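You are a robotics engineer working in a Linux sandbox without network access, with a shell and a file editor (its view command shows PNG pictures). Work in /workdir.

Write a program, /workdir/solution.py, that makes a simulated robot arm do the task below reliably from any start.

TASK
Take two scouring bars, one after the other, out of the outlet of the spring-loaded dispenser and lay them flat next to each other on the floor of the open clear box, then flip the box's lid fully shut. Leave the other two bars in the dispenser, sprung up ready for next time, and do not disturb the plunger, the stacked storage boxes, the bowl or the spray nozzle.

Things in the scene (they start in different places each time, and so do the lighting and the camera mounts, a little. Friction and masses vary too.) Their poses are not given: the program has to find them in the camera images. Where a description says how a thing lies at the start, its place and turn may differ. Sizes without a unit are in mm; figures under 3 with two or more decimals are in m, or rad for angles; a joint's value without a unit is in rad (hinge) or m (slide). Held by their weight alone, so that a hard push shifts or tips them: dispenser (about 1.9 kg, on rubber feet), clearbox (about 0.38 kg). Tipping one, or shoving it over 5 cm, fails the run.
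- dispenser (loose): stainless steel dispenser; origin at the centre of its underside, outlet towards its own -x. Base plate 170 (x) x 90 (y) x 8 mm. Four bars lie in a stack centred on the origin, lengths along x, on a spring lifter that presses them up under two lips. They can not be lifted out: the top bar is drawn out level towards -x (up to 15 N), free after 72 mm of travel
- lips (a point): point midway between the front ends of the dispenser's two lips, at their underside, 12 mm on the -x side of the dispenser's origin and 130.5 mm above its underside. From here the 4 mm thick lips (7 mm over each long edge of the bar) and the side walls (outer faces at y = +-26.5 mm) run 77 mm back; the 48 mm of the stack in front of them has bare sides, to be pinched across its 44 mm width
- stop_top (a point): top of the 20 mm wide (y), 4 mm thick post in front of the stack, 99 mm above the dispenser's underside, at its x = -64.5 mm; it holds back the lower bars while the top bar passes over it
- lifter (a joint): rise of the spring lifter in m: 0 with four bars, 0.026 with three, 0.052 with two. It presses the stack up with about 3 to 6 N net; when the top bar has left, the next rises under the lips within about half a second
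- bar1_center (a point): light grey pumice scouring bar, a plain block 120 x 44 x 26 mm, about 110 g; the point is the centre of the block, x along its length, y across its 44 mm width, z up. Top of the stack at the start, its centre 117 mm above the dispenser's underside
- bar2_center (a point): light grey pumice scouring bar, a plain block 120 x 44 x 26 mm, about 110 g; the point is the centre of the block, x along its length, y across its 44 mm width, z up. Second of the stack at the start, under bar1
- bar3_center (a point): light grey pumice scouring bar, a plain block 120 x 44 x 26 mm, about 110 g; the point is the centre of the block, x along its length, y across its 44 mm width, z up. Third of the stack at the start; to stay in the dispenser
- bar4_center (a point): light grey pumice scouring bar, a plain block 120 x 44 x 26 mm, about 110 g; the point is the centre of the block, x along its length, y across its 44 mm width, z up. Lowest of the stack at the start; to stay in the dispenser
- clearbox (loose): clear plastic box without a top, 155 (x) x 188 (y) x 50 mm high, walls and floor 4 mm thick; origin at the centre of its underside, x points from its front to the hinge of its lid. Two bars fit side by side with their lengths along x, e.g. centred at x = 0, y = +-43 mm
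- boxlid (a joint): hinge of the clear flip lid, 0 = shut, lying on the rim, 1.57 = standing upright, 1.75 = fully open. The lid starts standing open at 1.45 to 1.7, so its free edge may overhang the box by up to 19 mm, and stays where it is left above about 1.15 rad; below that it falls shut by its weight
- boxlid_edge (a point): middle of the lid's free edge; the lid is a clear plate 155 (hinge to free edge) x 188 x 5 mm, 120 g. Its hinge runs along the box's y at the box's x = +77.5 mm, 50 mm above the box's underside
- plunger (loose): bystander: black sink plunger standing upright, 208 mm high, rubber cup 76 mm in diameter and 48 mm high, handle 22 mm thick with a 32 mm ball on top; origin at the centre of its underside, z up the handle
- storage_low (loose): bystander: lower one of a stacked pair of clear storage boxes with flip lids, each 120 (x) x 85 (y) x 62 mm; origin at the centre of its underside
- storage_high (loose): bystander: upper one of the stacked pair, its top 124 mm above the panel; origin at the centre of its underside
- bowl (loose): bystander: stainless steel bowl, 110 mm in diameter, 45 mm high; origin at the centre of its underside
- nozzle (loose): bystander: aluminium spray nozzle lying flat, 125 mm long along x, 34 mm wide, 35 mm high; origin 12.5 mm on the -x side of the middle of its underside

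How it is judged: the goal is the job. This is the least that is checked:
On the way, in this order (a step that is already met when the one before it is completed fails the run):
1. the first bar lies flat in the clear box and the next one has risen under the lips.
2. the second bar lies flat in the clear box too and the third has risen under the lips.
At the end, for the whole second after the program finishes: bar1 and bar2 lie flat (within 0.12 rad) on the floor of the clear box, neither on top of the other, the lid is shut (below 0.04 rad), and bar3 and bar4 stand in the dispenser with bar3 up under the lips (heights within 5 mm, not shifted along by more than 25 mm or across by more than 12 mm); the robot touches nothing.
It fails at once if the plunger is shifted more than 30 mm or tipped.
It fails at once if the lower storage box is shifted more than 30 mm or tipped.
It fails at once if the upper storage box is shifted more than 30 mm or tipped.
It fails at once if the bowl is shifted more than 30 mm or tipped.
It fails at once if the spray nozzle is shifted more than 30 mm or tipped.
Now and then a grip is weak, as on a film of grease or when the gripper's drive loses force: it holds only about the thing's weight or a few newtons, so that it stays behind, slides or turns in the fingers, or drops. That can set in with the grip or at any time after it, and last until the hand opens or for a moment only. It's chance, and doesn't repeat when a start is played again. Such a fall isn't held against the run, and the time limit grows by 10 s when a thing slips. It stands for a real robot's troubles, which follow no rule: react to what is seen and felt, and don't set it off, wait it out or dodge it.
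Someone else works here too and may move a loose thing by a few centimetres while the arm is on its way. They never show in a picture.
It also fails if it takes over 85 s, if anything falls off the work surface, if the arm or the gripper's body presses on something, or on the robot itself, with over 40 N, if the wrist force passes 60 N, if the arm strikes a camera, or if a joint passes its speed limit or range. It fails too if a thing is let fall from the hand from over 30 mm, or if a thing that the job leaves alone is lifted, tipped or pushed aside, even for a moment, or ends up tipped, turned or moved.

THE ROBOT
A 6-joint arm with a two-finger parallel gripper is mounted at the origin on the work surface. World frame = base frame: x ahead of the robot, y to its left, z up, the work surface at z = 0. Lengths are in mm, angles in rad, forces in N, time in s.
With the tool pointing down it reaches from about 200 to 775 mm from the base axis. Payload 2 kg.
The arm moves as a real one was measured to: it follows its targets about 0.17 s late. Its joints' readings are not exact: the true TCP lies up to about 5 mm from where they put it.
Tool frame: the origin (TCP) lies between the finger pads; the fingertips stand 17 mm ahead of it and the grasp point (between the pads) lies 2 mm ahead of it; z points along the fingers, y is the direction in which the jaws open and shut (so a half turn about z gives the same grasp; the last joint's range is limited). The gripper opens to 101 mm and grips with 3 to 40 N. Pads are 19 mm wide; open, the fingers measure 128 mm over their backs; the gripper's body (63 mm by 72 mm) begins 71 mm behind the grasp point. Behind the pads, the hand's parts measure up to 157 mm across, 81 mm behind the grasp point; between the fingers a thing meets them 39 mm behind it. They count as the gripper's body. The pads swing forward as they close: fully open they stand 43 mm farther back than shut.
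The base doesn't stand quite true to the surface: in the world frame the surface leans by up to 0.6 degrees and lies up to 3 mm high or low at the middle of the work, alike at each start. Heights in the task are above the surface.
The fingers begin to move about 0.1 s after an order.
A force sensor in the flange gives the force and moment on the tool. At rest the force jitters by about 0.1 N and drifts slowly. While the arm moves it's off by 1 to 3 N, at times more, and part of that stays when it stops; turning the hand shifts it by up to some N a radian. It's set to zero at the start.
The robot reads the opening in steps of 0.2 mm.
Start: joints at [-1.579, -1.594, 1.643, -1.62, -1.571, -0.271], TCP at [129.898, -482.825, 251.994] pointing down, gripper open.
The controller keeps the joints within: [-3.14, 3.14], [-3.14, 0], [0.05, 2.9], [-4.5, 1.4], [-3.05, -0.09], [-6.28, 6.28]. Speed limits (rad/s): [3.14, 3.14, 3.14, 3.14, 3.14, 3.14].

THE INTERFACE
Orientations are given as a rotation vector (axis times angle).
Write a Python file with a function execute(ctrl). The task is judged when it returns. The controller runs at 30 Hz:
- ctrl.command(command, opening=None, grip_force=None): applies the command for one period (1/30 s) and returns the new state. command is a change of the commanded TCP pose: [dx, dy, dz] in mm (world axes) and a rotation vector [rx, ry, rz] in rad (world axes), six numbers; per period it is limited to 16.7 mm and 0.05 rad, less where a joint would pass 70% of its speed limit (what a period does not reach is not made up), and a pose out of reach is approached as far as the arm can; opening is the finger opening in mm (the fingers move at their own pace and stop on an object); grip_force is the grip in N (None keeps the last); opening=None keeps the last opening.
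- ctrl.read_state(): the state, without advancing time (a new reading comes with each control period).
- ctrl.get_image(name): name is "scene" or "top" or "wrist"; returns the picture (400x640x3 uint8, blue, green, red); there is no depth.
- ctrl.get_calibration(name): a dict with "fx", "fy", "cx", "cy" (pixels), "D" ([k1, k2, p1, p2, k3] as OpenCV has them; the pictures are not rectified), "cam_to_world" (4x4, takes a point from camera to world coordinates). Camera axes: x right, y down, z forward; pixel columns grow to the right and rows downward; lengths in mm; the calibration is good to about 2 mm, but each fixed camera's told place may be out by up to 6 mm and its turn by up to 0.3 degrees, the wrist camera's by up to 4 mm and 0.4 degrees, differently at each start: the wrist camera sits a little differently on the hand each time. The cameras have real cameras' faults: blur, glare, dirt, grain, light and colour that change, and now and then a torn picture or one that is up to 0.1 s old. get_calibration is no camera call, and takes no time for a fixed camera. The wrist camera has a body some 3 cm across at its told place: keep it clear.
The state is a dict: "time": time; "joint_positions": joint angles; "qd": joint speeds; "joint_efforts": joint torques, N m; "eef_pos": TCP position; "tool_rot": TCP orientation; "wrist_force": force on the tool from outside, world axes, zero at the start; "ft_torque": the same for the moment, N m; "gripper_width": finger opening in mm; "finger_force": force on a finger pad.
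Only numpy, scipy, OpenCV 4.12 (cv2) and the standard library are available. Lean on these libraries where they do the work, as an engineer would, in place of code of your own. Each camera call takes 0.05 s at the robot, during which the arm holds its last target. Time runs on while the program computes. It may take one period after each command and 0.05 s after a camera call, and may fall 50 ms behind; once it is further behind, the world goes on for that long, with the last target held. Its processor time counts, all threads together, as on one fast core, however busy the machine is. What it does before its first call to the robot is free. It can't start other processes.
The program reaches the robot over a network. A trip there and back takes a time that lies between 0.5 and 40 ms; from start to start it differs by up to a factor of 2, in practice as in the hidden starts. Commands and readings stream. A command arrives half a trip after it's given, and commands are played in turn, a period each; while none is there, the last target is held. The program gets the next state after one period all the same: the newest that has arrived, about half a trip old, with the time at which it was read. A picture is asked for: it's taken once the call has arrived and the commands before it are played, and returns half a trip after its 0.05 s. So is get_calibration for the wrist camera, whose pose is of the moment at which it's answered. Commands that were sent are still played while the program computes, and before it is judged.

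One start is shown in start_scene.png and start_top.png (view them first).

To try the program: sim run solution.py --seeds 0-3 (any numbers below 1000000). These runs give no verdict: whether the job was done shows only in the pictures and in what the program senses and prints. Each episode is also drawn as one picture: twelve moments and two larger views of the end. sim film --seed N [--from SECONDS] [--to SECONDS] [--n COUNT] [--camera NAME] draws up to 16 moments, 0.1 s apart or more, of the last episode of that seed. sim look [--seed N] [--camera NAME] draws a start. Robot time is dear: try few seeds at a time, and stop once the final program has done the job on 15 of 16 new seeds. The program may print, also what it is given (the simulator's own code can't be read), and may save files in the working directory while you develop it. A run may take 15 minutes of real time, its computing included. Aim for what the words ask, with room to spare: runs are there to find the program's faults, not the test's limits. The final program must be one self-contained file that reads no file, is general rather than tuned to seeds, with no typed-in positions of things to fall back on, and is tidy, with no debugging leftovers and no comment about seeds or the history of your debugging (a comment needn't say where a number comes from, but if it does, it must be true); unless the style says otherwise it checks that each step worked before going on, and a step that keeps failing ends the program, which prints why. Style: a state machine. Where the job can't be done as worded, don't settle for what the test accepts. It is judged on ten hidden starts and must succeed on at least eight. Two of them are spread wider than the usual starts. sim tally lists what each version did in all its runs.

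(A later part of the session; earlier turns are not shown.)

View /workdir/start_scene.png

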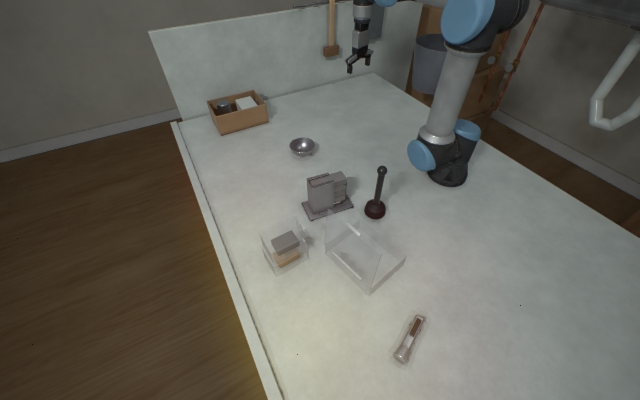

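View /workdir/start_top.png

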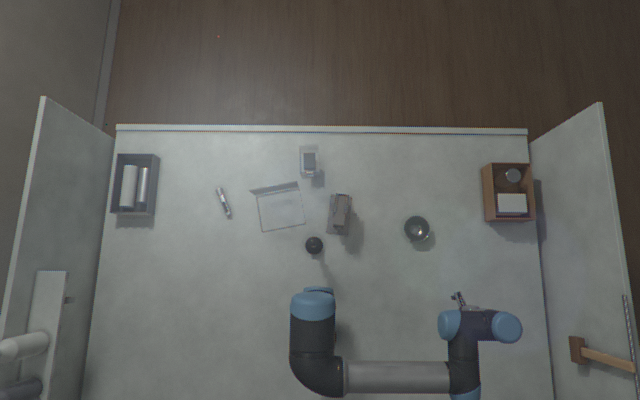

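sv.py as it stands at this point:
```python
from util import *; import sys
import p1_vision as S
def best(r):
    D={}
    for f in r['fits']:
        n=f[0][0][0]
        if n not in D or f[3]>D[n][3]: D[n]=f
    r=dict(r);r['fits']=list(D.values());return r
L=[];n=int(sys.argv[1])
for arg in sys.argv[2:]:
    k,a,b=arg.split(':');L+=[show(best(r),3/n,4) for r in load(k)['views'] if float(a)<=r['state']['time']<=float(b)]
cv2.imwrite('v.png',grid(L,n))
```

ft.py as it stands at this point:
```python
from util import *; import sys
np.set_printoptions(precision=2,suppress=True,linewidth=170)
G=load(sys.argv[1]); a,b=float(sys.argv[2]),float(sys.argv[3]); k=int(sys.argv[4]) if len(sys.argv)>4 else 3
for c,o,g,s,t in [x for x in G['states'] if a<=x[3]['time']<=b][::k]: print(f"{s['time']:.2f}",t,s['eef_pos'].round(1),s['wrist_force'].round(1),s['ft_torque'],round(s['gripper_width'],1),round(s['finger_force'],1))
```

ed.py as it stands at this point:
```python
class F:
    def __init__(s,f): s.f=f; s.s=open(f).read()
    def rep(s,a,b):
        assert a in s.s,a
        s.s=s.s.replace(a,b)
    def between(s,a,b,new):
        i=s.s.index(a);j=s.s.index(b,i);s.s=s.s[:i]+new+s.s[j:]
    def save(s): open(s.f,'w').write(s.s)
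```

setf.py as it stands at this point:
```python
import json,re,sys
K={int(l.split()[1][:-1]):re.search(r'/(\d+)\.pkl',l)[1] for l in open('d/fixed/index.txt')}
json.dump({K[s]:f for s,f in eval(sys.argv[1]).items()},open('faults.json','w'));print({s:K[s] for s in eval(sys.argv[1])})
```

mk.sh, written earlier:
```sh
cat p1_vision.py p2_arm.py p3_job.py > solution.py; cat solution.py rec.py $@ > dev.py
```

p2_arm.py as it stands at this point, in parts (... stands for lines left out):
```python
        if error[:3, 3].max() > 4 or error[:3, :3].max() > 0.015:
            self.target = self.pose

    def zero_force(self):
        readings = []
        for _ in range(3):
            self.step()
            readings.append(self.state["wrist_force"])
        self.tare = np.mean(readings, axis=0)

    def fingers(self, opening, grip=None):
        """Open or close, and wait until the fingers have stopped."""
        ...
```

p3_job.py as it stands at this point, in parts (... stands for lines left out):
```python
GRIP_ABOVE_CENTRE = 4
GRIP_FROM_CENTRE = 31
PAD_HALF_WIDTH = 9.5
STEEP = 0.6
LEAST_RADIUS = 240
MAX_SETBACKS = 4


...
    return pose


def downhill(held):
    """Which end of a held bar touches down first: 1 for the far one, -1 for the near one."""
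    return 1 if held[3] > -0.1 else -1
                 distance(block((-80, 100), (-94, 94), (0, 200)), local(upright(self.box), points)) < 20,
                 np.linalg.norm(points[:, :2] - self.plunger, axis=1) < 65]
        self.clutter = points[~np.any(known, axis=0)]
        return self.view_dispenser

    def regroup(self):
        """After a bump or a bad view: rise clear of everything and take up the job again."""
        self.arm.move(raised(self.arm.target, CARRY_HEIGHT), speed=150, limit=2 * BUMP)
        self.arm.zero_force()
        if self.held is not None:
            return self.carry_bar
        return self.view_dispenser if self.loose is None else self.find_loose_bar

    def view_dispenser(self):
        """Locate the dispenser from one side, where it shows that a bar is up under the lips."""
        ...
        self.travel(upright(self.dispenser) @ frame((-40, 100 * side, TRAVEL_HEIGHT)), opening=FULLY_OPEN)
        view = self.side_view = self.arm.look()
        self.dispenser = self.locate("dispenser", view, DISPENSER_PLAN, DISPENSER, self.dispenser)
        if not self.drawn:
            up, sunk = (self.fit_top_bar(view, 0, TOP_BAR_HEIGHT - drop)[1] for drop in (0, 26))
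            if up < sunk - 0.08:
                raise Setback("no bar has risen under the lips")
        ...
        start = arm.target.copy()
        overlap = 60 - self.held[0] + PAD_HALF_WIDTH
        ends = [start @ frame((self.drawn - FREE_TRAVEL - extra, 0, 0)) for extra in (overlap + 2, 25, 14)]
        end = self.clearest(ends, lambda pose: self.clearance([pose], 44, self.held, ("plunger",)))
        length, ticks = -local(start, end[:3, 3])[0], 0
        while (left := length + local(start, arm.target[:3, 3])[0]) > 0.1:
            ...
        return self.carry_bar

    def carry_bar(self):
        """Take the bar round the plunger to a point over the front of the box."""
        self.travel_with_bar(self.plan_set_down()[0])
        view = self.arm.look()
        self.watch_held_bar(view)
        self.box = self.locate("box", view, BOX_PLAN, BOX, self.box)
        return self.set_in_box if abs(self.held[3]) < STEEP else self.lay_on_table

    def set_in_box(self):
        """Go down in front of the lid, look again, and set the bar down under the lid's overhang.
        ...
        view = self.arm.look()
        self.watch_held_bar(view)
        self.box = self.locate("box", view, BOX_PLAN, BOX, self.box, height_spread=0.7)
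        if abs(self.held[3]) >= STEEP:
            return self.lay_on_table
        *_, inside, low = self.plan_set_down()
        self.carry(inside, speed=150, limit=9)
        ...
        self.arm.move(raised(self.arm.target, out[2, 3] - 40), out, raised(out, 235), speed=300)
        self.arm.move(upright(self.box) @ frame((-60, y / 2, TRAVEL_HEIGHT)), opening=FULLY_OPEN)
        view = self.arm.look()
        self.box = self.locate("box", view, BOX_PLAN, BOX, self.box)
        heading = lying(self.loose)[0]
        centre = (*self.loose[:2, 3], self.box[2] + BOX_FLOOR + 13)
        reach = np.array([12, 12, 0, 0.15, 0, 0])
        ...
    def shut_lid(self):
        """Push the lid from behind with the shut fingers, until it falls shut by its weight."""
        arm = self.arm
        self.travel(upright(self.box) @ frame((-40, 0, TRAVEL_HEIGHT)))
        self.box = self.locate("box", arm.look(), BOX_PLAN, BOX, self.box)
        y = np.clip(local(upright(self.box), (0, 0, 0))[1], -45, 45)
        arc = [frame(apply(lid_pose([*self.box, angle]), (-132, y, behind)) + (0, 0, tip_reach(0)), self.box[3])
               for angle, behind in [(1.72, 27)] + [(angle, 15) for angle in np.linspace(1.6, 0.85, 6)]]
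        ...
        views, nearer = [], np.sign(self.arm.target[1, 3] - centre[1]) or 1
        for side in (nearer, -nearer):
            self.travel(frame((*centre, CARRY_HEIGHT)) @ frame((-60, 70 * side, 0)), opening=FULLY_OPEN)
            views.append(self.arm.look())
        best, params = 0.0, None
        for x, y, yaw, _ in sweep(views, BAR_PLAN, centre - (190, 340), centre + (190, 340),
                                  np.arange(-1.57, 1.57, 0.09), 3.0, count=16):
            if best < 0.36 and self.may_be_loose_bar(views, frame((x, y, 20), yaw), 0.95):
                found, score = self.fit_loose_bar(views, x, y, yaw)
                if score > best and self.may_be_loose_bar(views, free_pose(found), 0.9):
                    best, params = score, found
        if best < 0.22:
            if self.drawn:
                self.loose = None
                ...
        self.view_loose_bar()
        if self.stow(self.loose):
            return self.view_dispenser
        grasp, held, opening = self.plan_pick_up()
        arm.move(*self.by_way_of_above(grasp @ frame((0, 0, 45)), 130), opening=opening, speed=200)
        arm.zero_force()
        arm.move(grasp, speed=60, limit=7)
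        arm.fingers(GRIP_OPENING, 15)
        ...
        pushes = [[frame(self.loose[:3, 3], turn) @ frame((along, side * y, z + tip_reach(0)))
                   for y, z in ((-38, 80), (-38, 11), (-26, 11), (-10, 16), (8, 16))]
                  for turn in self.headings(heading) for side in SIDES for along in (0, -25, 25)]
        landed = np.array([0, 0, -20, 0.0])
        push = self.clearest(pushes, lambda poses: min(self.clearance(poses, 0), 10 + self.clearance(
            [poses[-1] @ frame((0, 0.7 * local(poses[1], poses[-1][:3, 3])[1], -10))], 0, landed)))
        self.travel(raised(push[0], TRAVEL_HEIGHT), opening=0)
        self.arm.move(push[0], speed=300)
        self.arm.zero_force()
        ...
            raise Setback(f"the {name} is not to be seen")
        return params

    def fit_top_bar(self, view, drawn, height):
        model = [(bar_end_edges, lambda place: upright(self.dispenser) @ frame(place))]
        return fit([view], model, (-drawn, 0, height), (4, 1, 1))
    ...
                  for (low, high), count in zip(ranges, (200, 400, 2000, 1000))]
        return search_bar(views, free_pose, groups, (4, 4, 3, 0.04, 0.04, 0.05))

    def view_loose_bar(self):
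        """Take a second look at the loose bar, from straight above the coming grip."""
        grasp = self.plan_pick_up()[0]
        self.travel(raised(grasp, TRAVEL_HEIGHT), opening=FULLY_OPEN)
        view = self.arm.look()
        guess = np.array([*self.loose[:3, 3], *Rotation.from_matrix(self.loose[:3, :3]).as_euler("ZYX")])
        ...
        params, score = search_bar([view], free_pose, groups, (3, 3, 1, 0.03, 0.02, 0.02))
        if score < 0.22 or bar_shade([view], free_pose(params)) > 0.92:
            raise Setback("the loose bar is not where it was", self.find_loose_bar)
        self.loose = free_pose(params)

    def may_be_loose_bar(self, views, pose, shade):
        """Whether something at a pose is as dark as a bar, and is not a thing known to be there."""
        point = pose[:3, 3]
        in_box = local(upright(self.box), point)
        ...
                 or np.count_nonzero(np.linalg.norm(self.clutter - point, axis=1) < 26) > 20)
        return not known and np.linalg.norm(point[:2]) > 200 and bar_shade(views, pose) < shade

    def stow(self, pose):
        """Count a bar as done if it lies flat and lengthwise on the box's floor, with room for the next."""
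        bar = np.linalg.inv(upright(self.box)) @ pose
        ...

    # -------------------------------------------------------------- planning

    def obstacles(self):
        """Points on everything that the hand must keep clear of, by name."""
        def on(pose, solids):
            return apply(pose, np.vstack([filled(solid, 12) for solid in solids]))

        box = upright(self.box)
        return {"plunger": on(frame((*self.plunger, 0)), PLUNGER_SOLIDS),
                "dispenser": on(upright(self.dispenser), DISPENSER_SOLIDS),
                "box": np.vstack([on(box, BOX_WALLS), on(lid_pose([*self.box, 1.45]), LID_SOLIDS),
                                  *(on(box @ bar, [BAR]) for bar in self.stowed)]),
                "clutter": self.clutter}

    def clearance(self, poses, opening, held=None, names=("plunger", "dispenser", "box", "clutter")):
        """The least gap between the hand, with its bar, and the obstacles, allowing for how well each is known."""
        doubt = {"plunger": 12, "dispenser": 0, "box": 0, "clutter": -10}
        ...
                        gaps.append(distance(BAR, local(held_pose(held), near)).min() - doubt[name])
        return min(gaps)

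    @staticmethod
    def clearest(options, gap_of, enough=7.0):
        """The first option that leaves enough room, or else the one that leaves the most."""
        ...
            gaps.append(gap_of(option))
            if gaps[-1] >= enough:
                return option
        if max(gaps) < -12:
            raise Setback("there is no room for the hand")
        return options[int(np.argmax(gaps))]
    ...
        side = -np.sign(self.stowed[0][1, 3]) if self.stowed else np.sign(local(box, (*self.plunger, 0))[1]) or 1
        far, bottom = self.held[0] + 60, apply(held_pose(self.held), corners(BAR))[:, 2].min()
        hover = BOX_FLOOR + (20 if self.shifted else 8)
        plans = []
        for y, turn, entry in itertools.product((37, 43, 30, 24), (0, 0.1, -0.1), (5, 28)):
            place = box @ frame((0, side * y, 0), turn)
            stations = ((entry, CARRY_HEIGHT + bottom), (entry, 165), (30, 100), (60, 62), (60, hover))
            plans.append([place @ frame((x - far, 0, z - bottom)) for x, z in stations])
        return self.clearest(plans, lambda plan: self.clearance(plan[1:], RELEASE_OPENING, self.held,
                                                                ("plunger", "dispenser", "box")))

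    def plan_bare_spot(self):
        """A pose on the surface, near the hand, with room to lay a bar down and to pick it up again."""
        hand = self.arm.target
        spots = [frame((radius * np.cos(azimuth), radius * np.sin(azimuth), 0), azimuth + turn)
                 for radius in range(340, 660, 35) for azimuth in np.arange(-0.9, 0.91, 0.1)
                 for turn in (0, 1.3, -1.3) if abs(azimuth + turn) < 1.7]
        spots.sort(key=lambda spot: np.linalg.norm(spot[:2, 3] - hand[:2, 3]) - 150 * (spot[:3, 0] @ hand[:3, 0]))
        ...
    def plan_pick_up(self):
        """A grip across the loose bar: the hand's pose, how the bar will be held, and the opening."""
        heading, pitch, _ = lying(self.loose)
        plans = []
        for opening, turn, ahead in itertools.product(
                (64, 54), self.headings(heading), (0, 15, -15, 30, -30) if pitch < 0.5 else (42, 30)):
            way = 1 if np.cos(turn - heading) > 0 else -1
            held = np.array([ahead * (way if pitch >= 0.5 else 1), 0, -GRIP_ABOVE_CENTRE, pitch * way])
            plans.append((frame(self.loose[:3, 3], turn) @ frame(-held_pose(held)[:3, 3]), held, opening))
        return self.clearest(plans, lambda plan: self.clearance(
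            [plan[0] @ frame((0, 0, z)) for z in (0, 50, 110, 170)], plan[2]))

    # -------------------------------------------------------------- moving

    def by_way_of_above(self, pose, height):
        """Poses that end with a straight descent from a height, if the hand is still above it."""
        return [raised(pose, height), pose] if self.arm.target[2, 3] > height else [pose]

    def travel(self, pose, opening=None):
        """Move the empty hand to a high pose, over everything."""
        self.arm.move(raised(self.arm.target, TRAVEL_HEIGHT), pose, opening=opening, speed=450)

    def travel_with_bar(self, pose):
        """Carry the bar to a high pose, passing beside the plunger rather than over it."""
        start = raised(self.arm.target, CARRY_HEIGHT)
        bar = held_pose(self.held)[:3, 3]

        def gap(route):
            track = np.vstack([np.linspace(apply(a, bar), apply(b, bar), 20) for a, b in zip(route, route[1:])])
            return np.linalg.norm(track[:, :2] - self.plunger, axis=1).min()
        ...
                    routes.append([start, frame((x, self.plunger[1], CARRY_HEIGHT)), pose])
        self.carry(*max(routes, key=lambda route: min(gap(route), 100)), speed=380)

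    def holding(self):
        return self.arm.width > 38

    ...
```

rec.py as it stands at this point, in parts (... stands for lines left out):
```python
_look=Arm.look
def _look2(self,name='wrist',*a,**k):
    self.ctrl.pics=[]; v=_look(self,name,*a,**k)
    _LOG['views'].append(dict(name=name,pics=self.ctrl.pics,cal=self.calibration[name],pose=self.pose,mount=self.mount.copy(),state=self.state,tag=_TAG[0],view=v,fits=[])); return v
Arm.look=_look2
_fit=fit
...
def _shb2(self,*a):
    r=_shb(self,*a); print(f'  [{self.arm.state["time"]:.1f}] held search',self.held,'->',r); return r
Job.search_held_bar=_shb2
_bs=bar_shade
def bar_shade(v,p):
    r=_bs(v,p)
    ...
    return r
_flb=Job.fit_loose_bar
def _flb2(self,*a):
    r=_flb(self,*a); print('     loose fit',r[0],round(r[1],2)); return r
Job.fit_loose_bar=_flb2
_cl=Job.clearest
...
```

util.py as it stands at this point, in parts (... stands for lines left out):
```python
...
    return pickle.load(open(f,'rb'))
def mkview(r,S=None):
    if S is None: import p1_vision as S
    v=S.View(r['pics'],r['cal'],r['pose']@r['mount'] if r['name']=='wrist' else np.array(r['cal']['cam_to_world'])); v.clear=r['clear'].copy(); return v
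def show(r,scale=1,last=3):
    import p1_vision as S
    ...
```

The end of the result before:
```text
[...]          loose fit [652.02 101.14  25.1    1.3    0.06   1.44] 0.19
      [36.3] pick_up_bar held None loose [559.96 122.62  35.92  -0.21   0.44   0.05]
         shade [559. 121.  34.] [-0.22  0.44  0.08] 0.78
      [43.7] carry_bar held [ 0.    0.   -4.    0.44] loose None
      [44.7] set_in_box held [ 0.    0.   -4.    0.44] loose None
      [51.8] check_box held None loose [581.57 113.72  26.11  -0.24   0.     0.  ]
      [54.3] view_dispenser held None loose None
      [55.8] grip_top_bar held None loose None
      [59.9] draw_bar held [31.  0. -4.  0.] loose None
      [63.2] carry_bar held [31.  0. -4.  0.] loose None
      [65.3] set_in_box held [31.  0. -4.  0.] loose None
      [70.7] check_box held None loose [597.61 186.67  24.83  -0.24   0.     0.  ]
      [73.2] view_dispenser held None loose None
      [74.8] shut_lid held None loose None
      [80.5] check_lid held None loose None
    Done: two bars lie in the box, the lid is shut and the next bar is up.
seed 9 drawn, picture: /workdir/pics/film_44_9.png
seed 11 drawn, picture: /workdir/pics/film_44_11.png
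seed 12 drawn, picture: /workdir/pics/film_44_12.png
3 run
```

```bash
cd /workdir; rm d/run/256165_*; python3 sv.py 3 246982:12:17 243598:12:19; python3 ft.py 243598 18.5 21 3;python3 ft.py 243598 38.5 40 3
```

View /workdir/v.png

View /workdir/pics/film_44_12.png

```text
18.51 pick_up_bar [443.9 115.8 201.4] [-1.3  1.9  0.1] [ 0.02  0.01 -0.02] 54.0 0.0
18.61 pick_up_bar [440.2 117.3 182.4] [-1.3  2.   0.6] [ 0.01  0.02 -0.03] 54.0 0.0
18.71 pick_up_bar [436.5 118.8 163.3] [-0.5  2.3  0.1] [ 0.01  0.01 -0.02] 54.0 0.0
18.81 pick_up_bar [433.  120.2 144.2] [-1.   2.   0.3] [ 0.03  0.03 -0.02] 54.0 0.0
18.91 pick_up_bar [431.  121.  125.2] [-0.1  2.6  0.8] [ 0.02  0.02 -0.02] 54.0 0.0
19.01 pick_up_bar [430.3 121.3 106.3] [-1.3  2.5  0.7] [ 0.02  0.02 -0.04] 54.0 0.0
19.11 pick_up_bar [430.2 121.4  88.2] [-2.8  0.2  7.3] [-0.22  0.23  0.01] 54.0 1.4
19.21 pick_up_bar [429.9 121.3  75.3] [0.2 1.2 6. ] [-0.17 -0.11 -0.06] 54.0 1.1
19.31 pick_up_bar [429.9 121.4  70. ] [-0.1  0.3  6.4] [-0.15 -0.13 -0.05] 54.0 1.1
19.41 pick_up_bar [429.9 121.4  68.2] [-0.5  1.   6. ] [-0.14 -0.15 -0.07] 54.0 1.0
19.51 pick_up_bar [429.9 121.4  67.7] [-1.4  0.2  7.9] [-0.15 -0.02 -0.05] 54.0 1.2
19.61 pick_up_bar [430.  121.4  67.6] [-1.2  0.1  9.4] [-0.12  0.07 -0.03] 54.0 1.4
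19.71 pick_up_bar [430.  121.4  67.6] [-1.8  0.1  9.5] [-0.13  0.11 -0.01] 54.0 1.4
19.81 pick_up_bar [430.1 121.4  67.1] [-6.8 -0.8 19.7] [0.   1.57 0.23] 54.0 2.1
19.91 pick_up_bar [430.2 121.1  66.7] [-1.1 -1.8 11.8] [-0.49  0.12 -0.02] 54.2 1.3
20.01 pick_up_bar [429.2 120.9  68.4] [-2.1 -3.5  2.6] [-1.42  0.45 -0.02] 54.0 0.0
20.11 pick_up_bar [428.9 120.6  69.3] [-2.2 -3.2  2.5] [-1.38  0.49 -0.  ] 54.0 0.0
20.21 pick_up_bar [428.8 120.6  69.7] [-2.1 -3.4  2.7] [-1.34  0.44 -0.01] 54.0 0.0
20.31 regroup [428.8 120.6  69.9] [-1.6 -3.   1.8] [-1.33  0.32 -0.03] 54.0 0.0
20.41 regroup [428.6 120.6  72.2] [-0.9 -3.2  1. ] [-1.1   0.19 -0.04] 54.0 0.0
20.51 regroup [428.7 120.7  81.1] [-1.8 -1.   0.6] [-0.78  0.32  0.  ] 54.0 0.0
20.61 regroup [428.8 120.9  93.9] [-0.9  1.8 -0.4] [ 0.09 -0.03 -0.03] 54.0 0.0
20.71 regroup [429.  121.1 108. ] [-1.1  2.4 -0.7] [ 0.02 -0.   -0.03] 54.0 0.0
20.81 regroup [429.  121.1 122.5] [-1.  2. -0.] [ 0.03  0.   -0.03] 54.0 0.0
20.91 regroup [429.  121.1 137.2] [-0.6  1.8 -0.7] [ 0.01 -0.   -0.02] 54.0 0.0
38.52 pick_up_bar [430.6 122.2  69.8] [-0.6  1.3  6.8] [ 0.06 -0.08 -0.03] 54.0 0.1
38.62 pick_up_bar [430.8 122.2  66.2] [-7.  -1.5 23.3] [0.23 1.49 0.26] 54.2 0.2
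38.73 pick_up_bar [431.2 122.3  65.6] [-12.6  -2.4  32.2] [0.3  2.77 0.45] 54.2 1.1
38.83 pick_up_bar [431.3 122.3  65.4] [-13.6  -2.9  34.5] [0.3  3.03 0.5 ] 54.2 1.5
38.92 pick_up_bar [431.3 122.3  65.4] [-13.4  -2.8  34.6] [0.31 3.09 0.51] 54.2 1.7
39.02 pick_up_bar [431.3 122.3  65.4] [-13.9  -2.9  35.6] [0.31 3.2  0.51] 54.2 1.8
39.12 pick_up_bar [431.4 121.3  63.8] [-2.3 -5.9  5.2] [-1.84  0.54 -0.02] 54.0 0.0
39.23 pick_up_bar [431.  120.9  61.7] [-1.7 -3.3  1.2] [-1.44  0.37 -0.02] 53.9 0.0
39.33 pick_up_bar [432.3 120.   62.6] [-2.3 -2.9  1.9] [-1.39  0.49 -0.  ] 53.9 0.0
39.42 pick_up_bar [432.7 119.8  62.9] [-2.8 -2.7  1.7] [-1.23  0.41  0.01] 53.9 0.0
39.52 regroup [432.9 119.7  62.9] [-4.1 -2.5  2.8] [-1.21  0.81  0.07] 53.9 0.0
39.62 regroup [433.4 119.5  61.5] [-2.5 -2.6  2.3] [-1.24  0.41 -0.  ] 53.9 0.0
39.73 regroup [433.6 119.5  60.6] [-2.4 -1.9  0.5] [-1.13  0.37 -0.01] 53.9 0.0
39.83 regroup [433.6 119.4  60.3] [-2.8 -1.6  1.6] [-1.07  0.49  0.02] 53.9 0.0
39.92 regroup [433.9 119.4  59.6] [-3.1 -2.4  2. ] [-1.12  0.49  0.  ] 53.9 0.0
```

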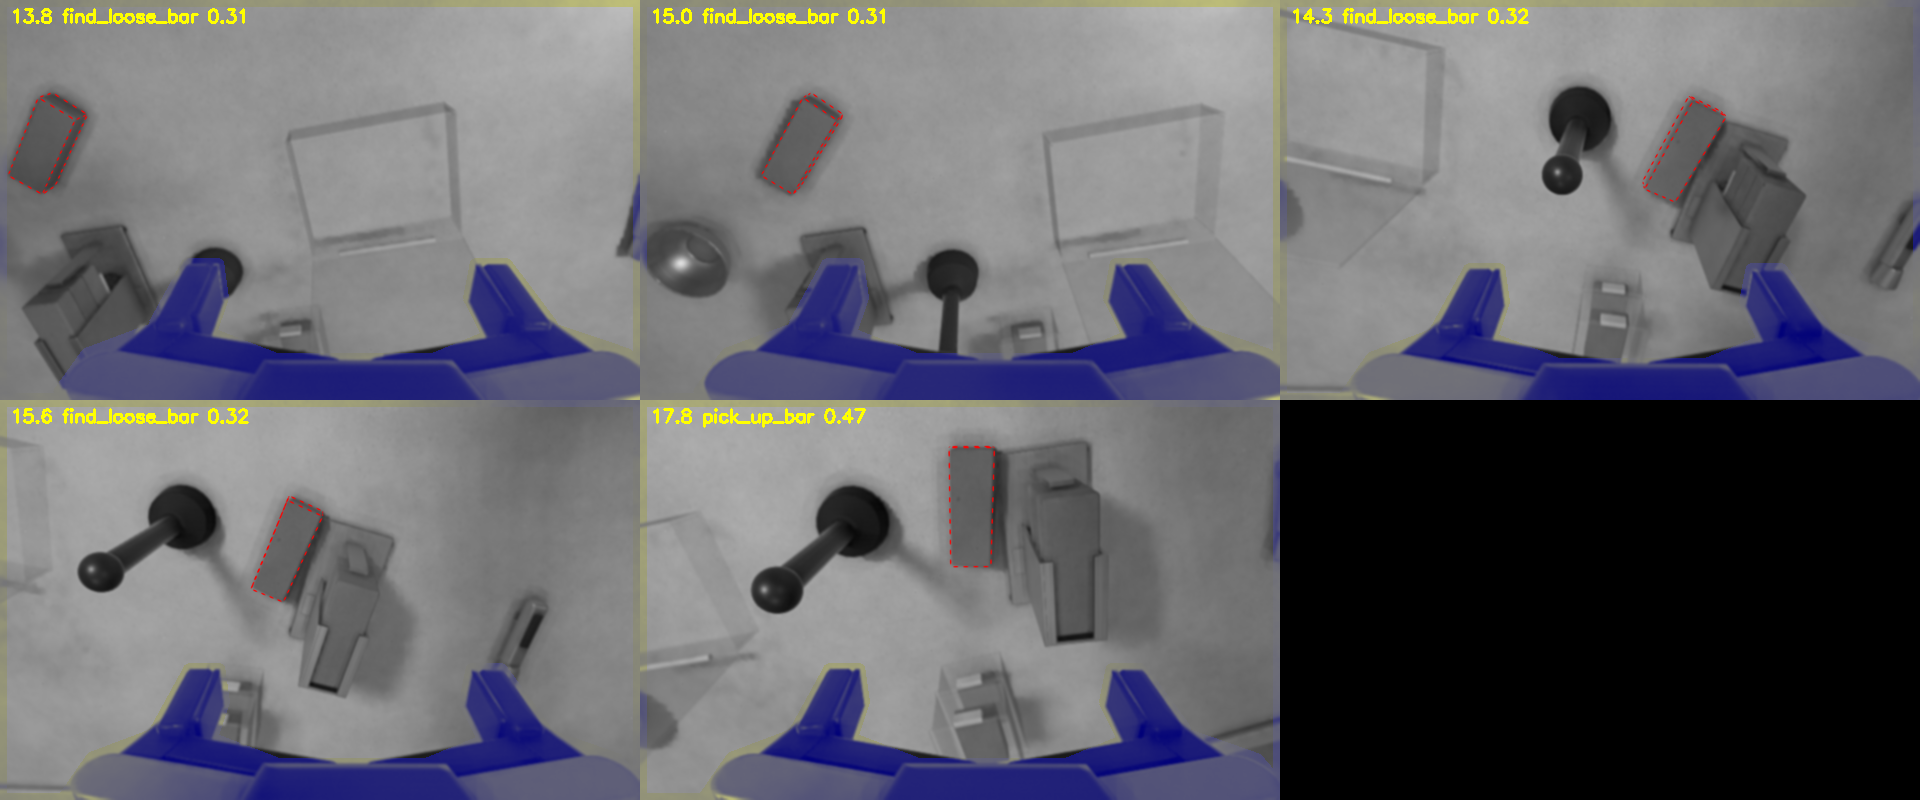

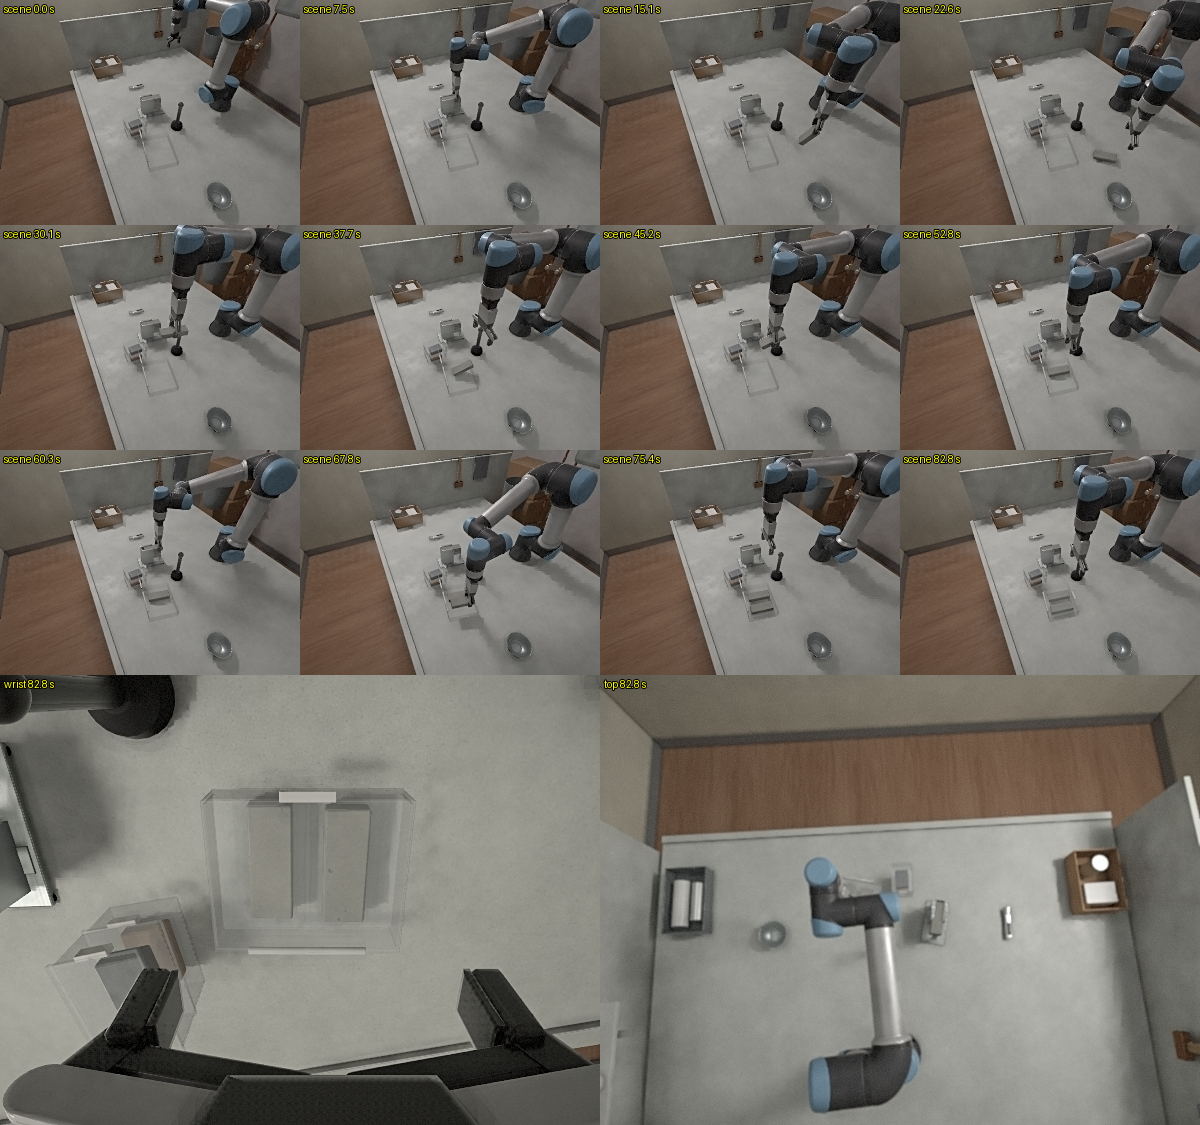

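```bash
cd /workdir; python3 - <<'E'
from ed import F
f=F('p2_arm.py')
f.rep('''        self.tare = np.mean(readings, axis=0)
''','''        if np.linalg.norm(np.mean(readings, axis=0) - self.tare) > 10:
            raise Setback("the hand is pressing on something")
        self.tare = np.mean(readings, axis=0)
''')
f.rep('''    def zero_force(self):
''','''    def zero_force(self):
        """Take out the sensor's drift. More than drift can explain is a contact."""
''')
f.save()
f=F('p3_job.py')
f.rep('''        self.arm.move(raised(self.arm.target, CARRY_HEIGHT), speed=150, limit=2 * BUMP)
        self.arm.zero_force()
''','''        self.arm.move(raised(self.arm.target, CARRY_HEIGHT), speed=200, limit=2.5 * BUMP)
        self.arm.tare = np.array(self.arm.state["wrist_force"])
''')
f.rep('''        self.arm.move(raised(self.arm.target, TRAVEL_HEIGHT), pose, opening=opening, speed=450)
''','''        self.arm.move(raised(self.arm.target, TRAVEL_HEIGHT), pose, opening=opening, speed=450)
        self.arm.zero_force()
''')
f.rep("return self.set_in_box if abs(self.held[3]) < STEEP else self.lay_on_table","return self.set_in_box if fits_in_box(self.held) else self.lay_on_table")
f.rep("        if abs(self.held[3]) >= STEEP:\n","        if not fits_in_box(self.held):\n")
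f.rep("STEEP = 0.6\n","")
f.rep('''def downhill(held)''','''def fits_in_box(held):
    """Whether a bar held like this can be set down level with the hand clear of the lid."""
    return abs(held[3]) < 0.6 and held[0] > -8


def downhill(held)''')
f.rep('''        """Take the bar round the plunger to a point over the front of the box."""
''','''        """Take the bar round the plunger to a point over the front of the box."""
        if not fits_in_box(self.held):
            return self.lay_on_table
''')
f.rep('''        self.box = self.locate("box", view, BOX_PLAN, BOX, self.box)
        return self.set_in_box''','''        self.box = self.locate("box", view, BOX_PLAN, BOX, self.box)
        self.track_plunger(view)
        return self.set_in_box''')
f.rep('''        if not self.drawn:
            up, sunk''','''        self.track_plunger(view)
        if not self.drawn:
            up, sunk''')
f.rep('''    def fit_top_bar(self''','''    def track_plunger(self, view):
        place, score = fit([view], PLUNGER, self.plunger, (10, 10), reach=30)
        if score > 0.3:
            self.plunger = place

    def fit_top_bar(self''')
f.rep('''            views.append(self.arm.look())
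''','''            views.append(self.arm.look())
            self.track_plunger(views[-1])
''')
# checking bars in the box
f.between("        heading = lying(self.loose)[0]","        return self.view_dispenser\n\n    def shut_lid",'''        self.confirm_in_box(view, self.loose)
''')
f.rep('''        self.box = self.locate("box", arm.look(), BOX_PLAN, BOX, self.box)
''','''        view = arm.look()
        self.box = self.locate("box", view, BOX_PLAN, BOX, self.box)
        for _ in range(2):
            self.confirm_in_box(view, upright(self.box) @ self.stowed.pop(0))
''')
f.rep("self.travel(upright(self.box) @ frame((-40, 0, TRAVEL_HEIGHT)))","self.travel(upright(self.box) @ frame((-50, 0, TRAVEL_HEIGHT)), opening=FULLY_OPEN)")
f.rep('''    def stow(self, pose):''','''    def confirm_in_box(self, view, expected):
        """Find a bar flat on the box's floor near where it is expected, and count it as done."""
        self.loose = expected
        guess = np.array([*expected[:2, 3], self.box[2] + BOX_FLOOR + 13, lying(expected)[0], 0, 0])
        reach = np.array([12, 12, 0, 0.15, 0, 0])
        params, score = search_bar([view], free_pose, [guess[None], scatter(guess - reach, guess + reach, 600)],
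                                   (3, 3, 1, 0.03, 0.01, 0.01))
        if score < 0.2 or not self.stow(free_pose(params)):
            raise Setback("a bar does not lie where it was put", self.find_loose_bar)

    def stow(self, pose):''')
f.rep('''                if score > best and self.may''','''                score += 0.3 * (0.9 - max(bar_shade(views, free_pose(found)), 0.7))
                if score > best and self.may''')
f.rep("if best < 0.36 and","if best < 0.37 and")
f.rep("if best < 0.22:","if best < 0.25:")
f.rep('''        self.loose = free_pose(params)

    def may''','''        self.loose = free_pose(params)
        self.loose[2, 3] += max(self.surface(params) - 2 - apply(self.loose, corners(BAR))[:, 2].min(), 0)

    def may''')
# clearance
f.between("    def clearance(self","    @staticmethod",'''    @staticmethod
    def clearance(obstacles, poses, opening, held=None):
        """The least gap between the hand, with its bar, and the obstacles or the arm's own base."""
        gaps = [np.linalg.norm(pose[:2, 3]) - LEAST_RADIUS for pose in poses]
        for name, points in obstacles.items():
            points = points[np.linalg.norm(points[:, :2] - poses[0][:2, 3], axis=1) < 220]
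            for pose in poses if len(points) else ():
                near = local(pose, points)
                gaps += [distance(solid, near).min() - DOUBT[name] for solid in hand_solids(opening)]
                if held is not None:
                    gaps.append(distance(BAR, local(held_pose(held), near)).min() - DOUBT[name])
        return min(gaps)

''')
f.rep("MAX_SETBACKS = 4",'DOUBT = {"plunger": 7, "dispenser": 0, "box": 0, "clutter": -10}   # the clutter\'s points are spread too wide\nMAX_SETBACKS = 4')
f.rep("if max(gaps) < -12:","if max(gaps) < -2:")
f.rep('''    def obstacles(self):
        """Points on everything that the hand must keep clear of, by name."""''','''    def obstacles(self, *ignored):
        """Points on everything that the hand must keep clear of, by name."""''')
f.between('        return {"plunger": on','    @staticmethod','''        points = {"plunger": on(frame((*self.plunger, 0)), PLUNGER_SOLIDS),
                  "dispenser": on(upright(self.dispenser), DISPENSER_SOLIDS),
                  "box": np.vstack([on(box, BOX_WALLS), on(lid_pose([*self.box, 1.45]), LID_SOLIDS),
                                    *(on(box @ bar, [BAR]) for bar in self.stowed)]),
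                  "clutter": self.clutter}
        return {name: points[name] for name in points if name not in ignored}

''')
f.rep('''        end = self.clearest(ends, lambda pose: self.clearance([pose], 44, self.held, ("plunger",)))''','''        obstacles = self.obstacles("dispenser", "clutter")
        end = self.clearest(ends, lambda pose: self.clearance(obstacles, [pose], 44, self.held))''')
f.between("        return self.clearest(plans, lambda plan: self.clearance(plan[1:]","    def plan_bare_spot",'''        obstacles = self.obstacles("clutter")
        return self.clearest(plans, lambda plan: self.clearance(obstacles, plan[1:], RELEASE_OPENING, self.held))

''')
f.between("        plans = []\n        for opening, turn","    # -------------------------------------------------------------- moving",'''        plans = []
        for tilt, (opening, above), ahead, turn in itertools.product(
                (0, -0.4, 0.4), ((64, GRIP_ABOVE_CENTRE), (54, 10)),
                (0, 20, 33, 45, -20, -45) if pitch < 0.5 else (42, 30), self.headings(heading)):
            way = 1 if np.cos(turn - heading) > 0 else -1
            held = np.array([ahead * (way if pitch >= 0.5 else 1), 0, -above, pitch * way - tilt])
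            hand = frame(self.loose[:3, 3], turn, tilt)
            plans.append((hand @ frame(-held_pose(held)[:3, 3]), held, opening))
        obstacles = self.obstacles()
        return self.clearest(plans, lambda plan: self.clearance(
            obstacles, [frame((0, 0, z)) @ plan[0] for z in (0, 55, 110)], plan[2]), enough=4)

''')
f.rep("self.by_way_of_above(grasp @ frame((0, 0, 45)), 130), opening=opening, speed=200)","self.by_way_of_above(frame((0, 0, 45)) @ grasp, 240), opening=opening, speed=200)")
f.rep('''        grasp = self.plan_pick_up()[0]
        self.travel(raised(grasp, TRAVEL_HEIGHT), opening=FULLY_OPEN)''','''        self.travel(frame((*self.loose[:2, 3], TRAVEL_HEIGHT), heading), opening=FULLY_OPEN)''')
f.rep('''    def view_loose_bar(self):
        """Take a second look at the loose bar, from straight above the coming grip."""''','''    def view_loose_bar(self):
        """Take a second look at the loose bar, from straight above it."""
        heading = self.headings(lying(self.loose)[0])[0]''')
f.rep('''        grasp, held, opening = self.plan_pick_up()
''','''        grasp, held, opening = self.plan_pick_up()
        arm.move(raised(grasp, TRAVEL_HEIGHT), opening=opening)
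''')
f.rep("arm.move(*self.by_way_of_above(frame((0, 0, 45)) @ grasp, 240), opening=opening, speed=200)","arm.move(frame((0, 0, 40)) @ grasp, speed=200)")
f.between("        landed = np.array","        self.travel(raised(push[0]",'''        obstacles = self.obstacles()

        def gap(poses):
            fallen = poses[-1] @ frame((0, 0.7 * local(poses[1], poses[-1][:3, 3])[1], -22))
            landing = distance(BAR, local(fallen, np.vstack(list(obstacles.values())))).min()
            return min(self.clearance(obstacles, poses, 0), landing)

        push = self.clearest(pushes, gap)
''')
f.between("        def gap(route):","    def holding",'''        tall = np.vstack([self.clutter[self.clutter[:, 2] > 60, :2], self.dispenser[:2]])

        def gap(route):
            track = np.vstack([np.linspace(apply(a, bar), apply(b, bar), 12) for a, b in zip(route, route[1:])])[:, :2]
            to_plunger = np.linalg.norm(track - self.plunger, axis=1).min()
            to_others = np.linalg.norm(track[:, None] - tall, axis=2).min()
            return 2 * min(to_plunger, 95) + min(to_others, 100)

        routes = [[start, pose]]
        if (start[1, 3] - self.plunger[1]) * (pose[1, 3] - self.plunger[1]) < 0:
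            for x in self.plunger[0] - bar[0] + np.array([-115, 115]):
                routes.append([start, frame((np.clip(x, LEAST_RADIUS, 580), self.plunger[1], CARRY_HEIGHT)), pose])
        self.carry(*max(routes, key=gap), speed=380)

''')
f.save()
f=F('rec.py')
f.rep("pics=self.ctrl.pics,","pics=np.mean([p.astype(np.float32)@np.float32([.25,.5,.25]) for p in self.ctrl.pics],0).astype(np.float16),")
f.between("_bs=bar_shade","_flb=","")
f.rep("print('     loose fit',r[0],round(r[1],2))","(r[1]>.22 and print('     loose fit',r[0],round(r[1],2),round(bar_shade(a[0],free_pose(r[0])),2)))")
f.save()
f=F('util.py')
f.rep("    v=S.View(r['pics'],","    v=S.View(r['pics'] if isinstance(r['pics'],list) else [np.dstack([r['pics']]*3)],")
f.save()
f=F('fault.py')
f.s+='''
_cb=Job.carry_bar
def _carry(self):
    _fault(self.arm.ctrl,None,None)
    if _F['list'] and _F['list'][0][0]=='side':
        _F['list'].pop(0); s=self.plan_bare_spot(); a=self.arm
        self.travel_with_bar(raised(s,315)); a.move(raised(s,200)@frame(roll=1.25),limit=30); a.move(raised(s,85)@frame(roll=1.25),speed=150,limit=30)
        a.fingers(90); a.wait(.4); a.move(raised(a.target,250),limit=30); a.move(raised(s,315),limit=30); a.tare=np.array(a.state['wrist_force'])
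        self.loose,self.held=s,None; print('  INJECT side drop'); return self.find_loose_bar
    return _cb(self)
_carry.__name__='carry_bar'; Job.carry_bar=_carry
'''
f.save()
E
rm -f d/run/*_1[78]*.pkl
python3 setf.py "{11:[['carry_bar',0.3,'turn',.2]],13:[['side',0,0,0]],14:[['draw_bar',0.95,50,.5]]}"; sh mk.sh fault.py; sim run dev.py --seeds 11,13,14 | tee out.txt
```

```text
{11: '243598', 13: '270910', 14: '267746'}
seed 11: ran (18.23 s, 0.74 s of it while the program computed)
  peaks (forces smoothed over 0.04 s; joint_speed as a share of its limit): {'wrist_N': 4.95, 'joint_speed': 0.54}
  printed:
      [0.0] survey held None loose None
      [0.0] view_dispenser held None loose None
      [4.2] grip_top_bar held None loose None
      [8.2] draw_bar held [31.  0. -4.  0.] loose None
      [11.5] carry_bar held [31.  0. -4.  0.] loose None
      INJECT ['carry_bar', 0.3, 'turn', 0.2] at 11.9
    12.9 s, carry_bar: the bar dropped
      [12.9] regroup held None loose [334.68  87.07 311.78   3.     0.     0.  ]
      [13.2] find_loose_bar held None loose [334.68  87.07 311.78   3.     0.     0.  ]
         loose fit [290.25 165.73  12.66  -0.31   0.04   0.02] 0.42 0.61
      [15.6] pick_up_bar held None loose [290.25 165.73  12.66  -0.31   0.04   0.02]
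    Traceback (most recent call last):
      File "/workdir/dev.py", line 1288, in execute
        try: _execute(_Ctrl(ctrl))
             ~~~~~~~~^^^^^^^^^^^^^
      File "/workdir/dev.py", line 1235, in execute
        Job(ctrl).run()
        ~~~~~~~~~~~~~^^
      File "/workdir/dev.py", line 672, in run
        state = state()
      File "/workdir/dev.py", line 1266, in g
        return f(self,*a,**k)
      File "/workdir/dev.py", line 904, in pick_up_bar
        grasp, held, opening = self.plan_pick_up()
                               ~~~~~~~~~~~~~~~~~^^
      File "/workdir/dev.py", line 1142, in plan_pick_up
        return self.clearest(plans, lambda plan: self.clearance(
               ~~~~~~~~~~~~~^^^^^^^^^^^^^^^^^^^^^^^^^^^^^^^^^^^^
    TypeError: _cl2() got an unexpected keyword argument 'enough'
    
    LOG d/run/243598_20993.pkl
seed 13: ran (24.17 s, 0.68 s of it while the program computed)
  peaks (forces smoothed over 0.04 s; joint_speed as a share of its limit): {'wrist_N': 4.42, 'joint_speed': 0.48}
  printed:
      [0.0] survey held None loose None
      [0.0] view_dispenser held None loose None
      [3.6] grip_top_bar held None loose None
      [7.5] draw_bar held [31.  0. -4.  0.] loose None
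      option 40 gap 25.0 draw_bar
      INJECT side drop
      [18.5] find_loose_bar held None loose [ 260.05 -219.03    0.     -0.7     0.      0.  ]
         loose fit [ 302.46 -219.44   11.44   -0.59    0.     -0.06] 0.42 0.66
      [21.2] pick_up_bar held None loose [ 302.46 -219.44   11.44   -0.59    0.      0.06]
    Traceback (most recent call last):
      File "/workdir/dev.py", line 1288, in execute
        try: _execute(_Ctrl(ctrl))
             ~~~~~~~~^^^^^^^^^^^^^
      File "/workdir/dev.py", line 1235, in execute
        Job(ctrl).run()
        ~~~~~~~~~~~~~^^
      File "/workdir/dev.py", line 672, in run
        state = state()
      File "/workdir/dev.py", line 1266, in g
        return f(self,*a,**k)
      File "/workdir/dev.py", line 904, in pick_up_bar
        grasp, held, opening = self.plan_pick_up()
                               ~~~~~~~~~~~~~~~~~^^
      File "/workdir/dev.py", line 1142, in plan_pick_up
        return self.clearest(plans, lambda plan: self.clearance(
               ~~~~~~~~~~~~~^^^^^^^^^^^^^^^^^^^^^^^^^^^^^^^^^^^^
    TypeError: _cl2() got an unexpected keyword argument 'enough'
    
    LOG d/run/270910_21022.pkl
seed 14: ran (24.94 s, 1.6 s of it while the program computed)
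  peaks (forces smoothed over 0.04 s; joint_speed as a share of its limit): {'wrist_N': 4.21, 'joint_speed': 0.51}
  printed:
      [0.0] survey held None loose None
      [0.0] view_dispenser held None loose None
      [3.2] grip_top_bar held None loose None
      [7.2] draw_bar held [31.  0. -4.  0.] loose None
    8.4 s, draw_bar: the grip went weak
      [8.4] grip_top_bar held None loose None
      [11.3] draw_bar held [31.  0. -4.  0.] loose None
      INJECT ['draw_bar', 0.95, 50, 0.5] at 12.3
    14.7 s, draw_bar: the bar slid out of the fingers
      [14.7] find_loose_bar held None loose [ 468.05 -308.78  160.86   -2.93    0.      0.  ]
         loose fit [ 575.75 -318.23   23.43    0.21    0.03    1.56] 0.24 0.98
      [17.4] pick_up_bar held None loose [ 647.09 -267.14   56.59    0.01    1.54    0.  ]
    19.4 s, pick_up_bar: the loose bar is not where it was
      [19.4] find_loose_bar held None loose [ 647.09 -267.14   56.59    0.01    1.54    0.  ]
         loose fit [ 625.08 -307.76   25.35    0.2     0.08    1.62] 0.24 0.71
         loose fit [ 658.25 -301.11   11.77    0.21    0.04    0.05] 0.25 0.52
         loose fit [ 651.56 -258.76   12.27    0.21   -0.03    0.02] 0.29 0.57
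      [21.8] pick_up_bar held None loose [ 651.56 -258.76   12.27   -2.93    0.03    0.02]
    Traceback (most recent call last):
      File "/workdir/dev.py", line 1288, in execute
        try: _execute(_Ctrl(ctrl))
             ~~~~~~~~^^^^^^^^^^^^^
      File "/workdir/dev.py", line 1235, in execute
        Job(ctrl).run()
        ~~~~~~~~~~~~~^^
      File "/workdir/dev.py", line 672, in run
        state = state()
      File "/workdir/dev.py", line 1266, in g
        return f(self,*a,**k)
      File "/workdir/dev.py", line 904, in pick_up_bar
        grasp, held, opening = self.plan_pick_up()
                               ~~~~~~~~~~~~~~~~~^^
      File "/workdir/dev.py", line 1142, in plan_pick_up
        return self.clearest(plans, lambda plan: self.clearance(
               ~~~~~~~~~~~~~^^^^^^^^^^^^^^^^^^^^^^^^^^^^^^^^^^^^
    TypeError: _cl2() got an unexpected keyword argument 'enough'
    
    LOG d/run/267746_21027.pkl
seed 11 drawn, picture: /workdir/pics/film_47_11.png
seed 13 drawn, picture: /workdir/pics/film_47_13.png
seed 14 drawn, picture: /workdir/pics/film_47_14.png
3 run
```

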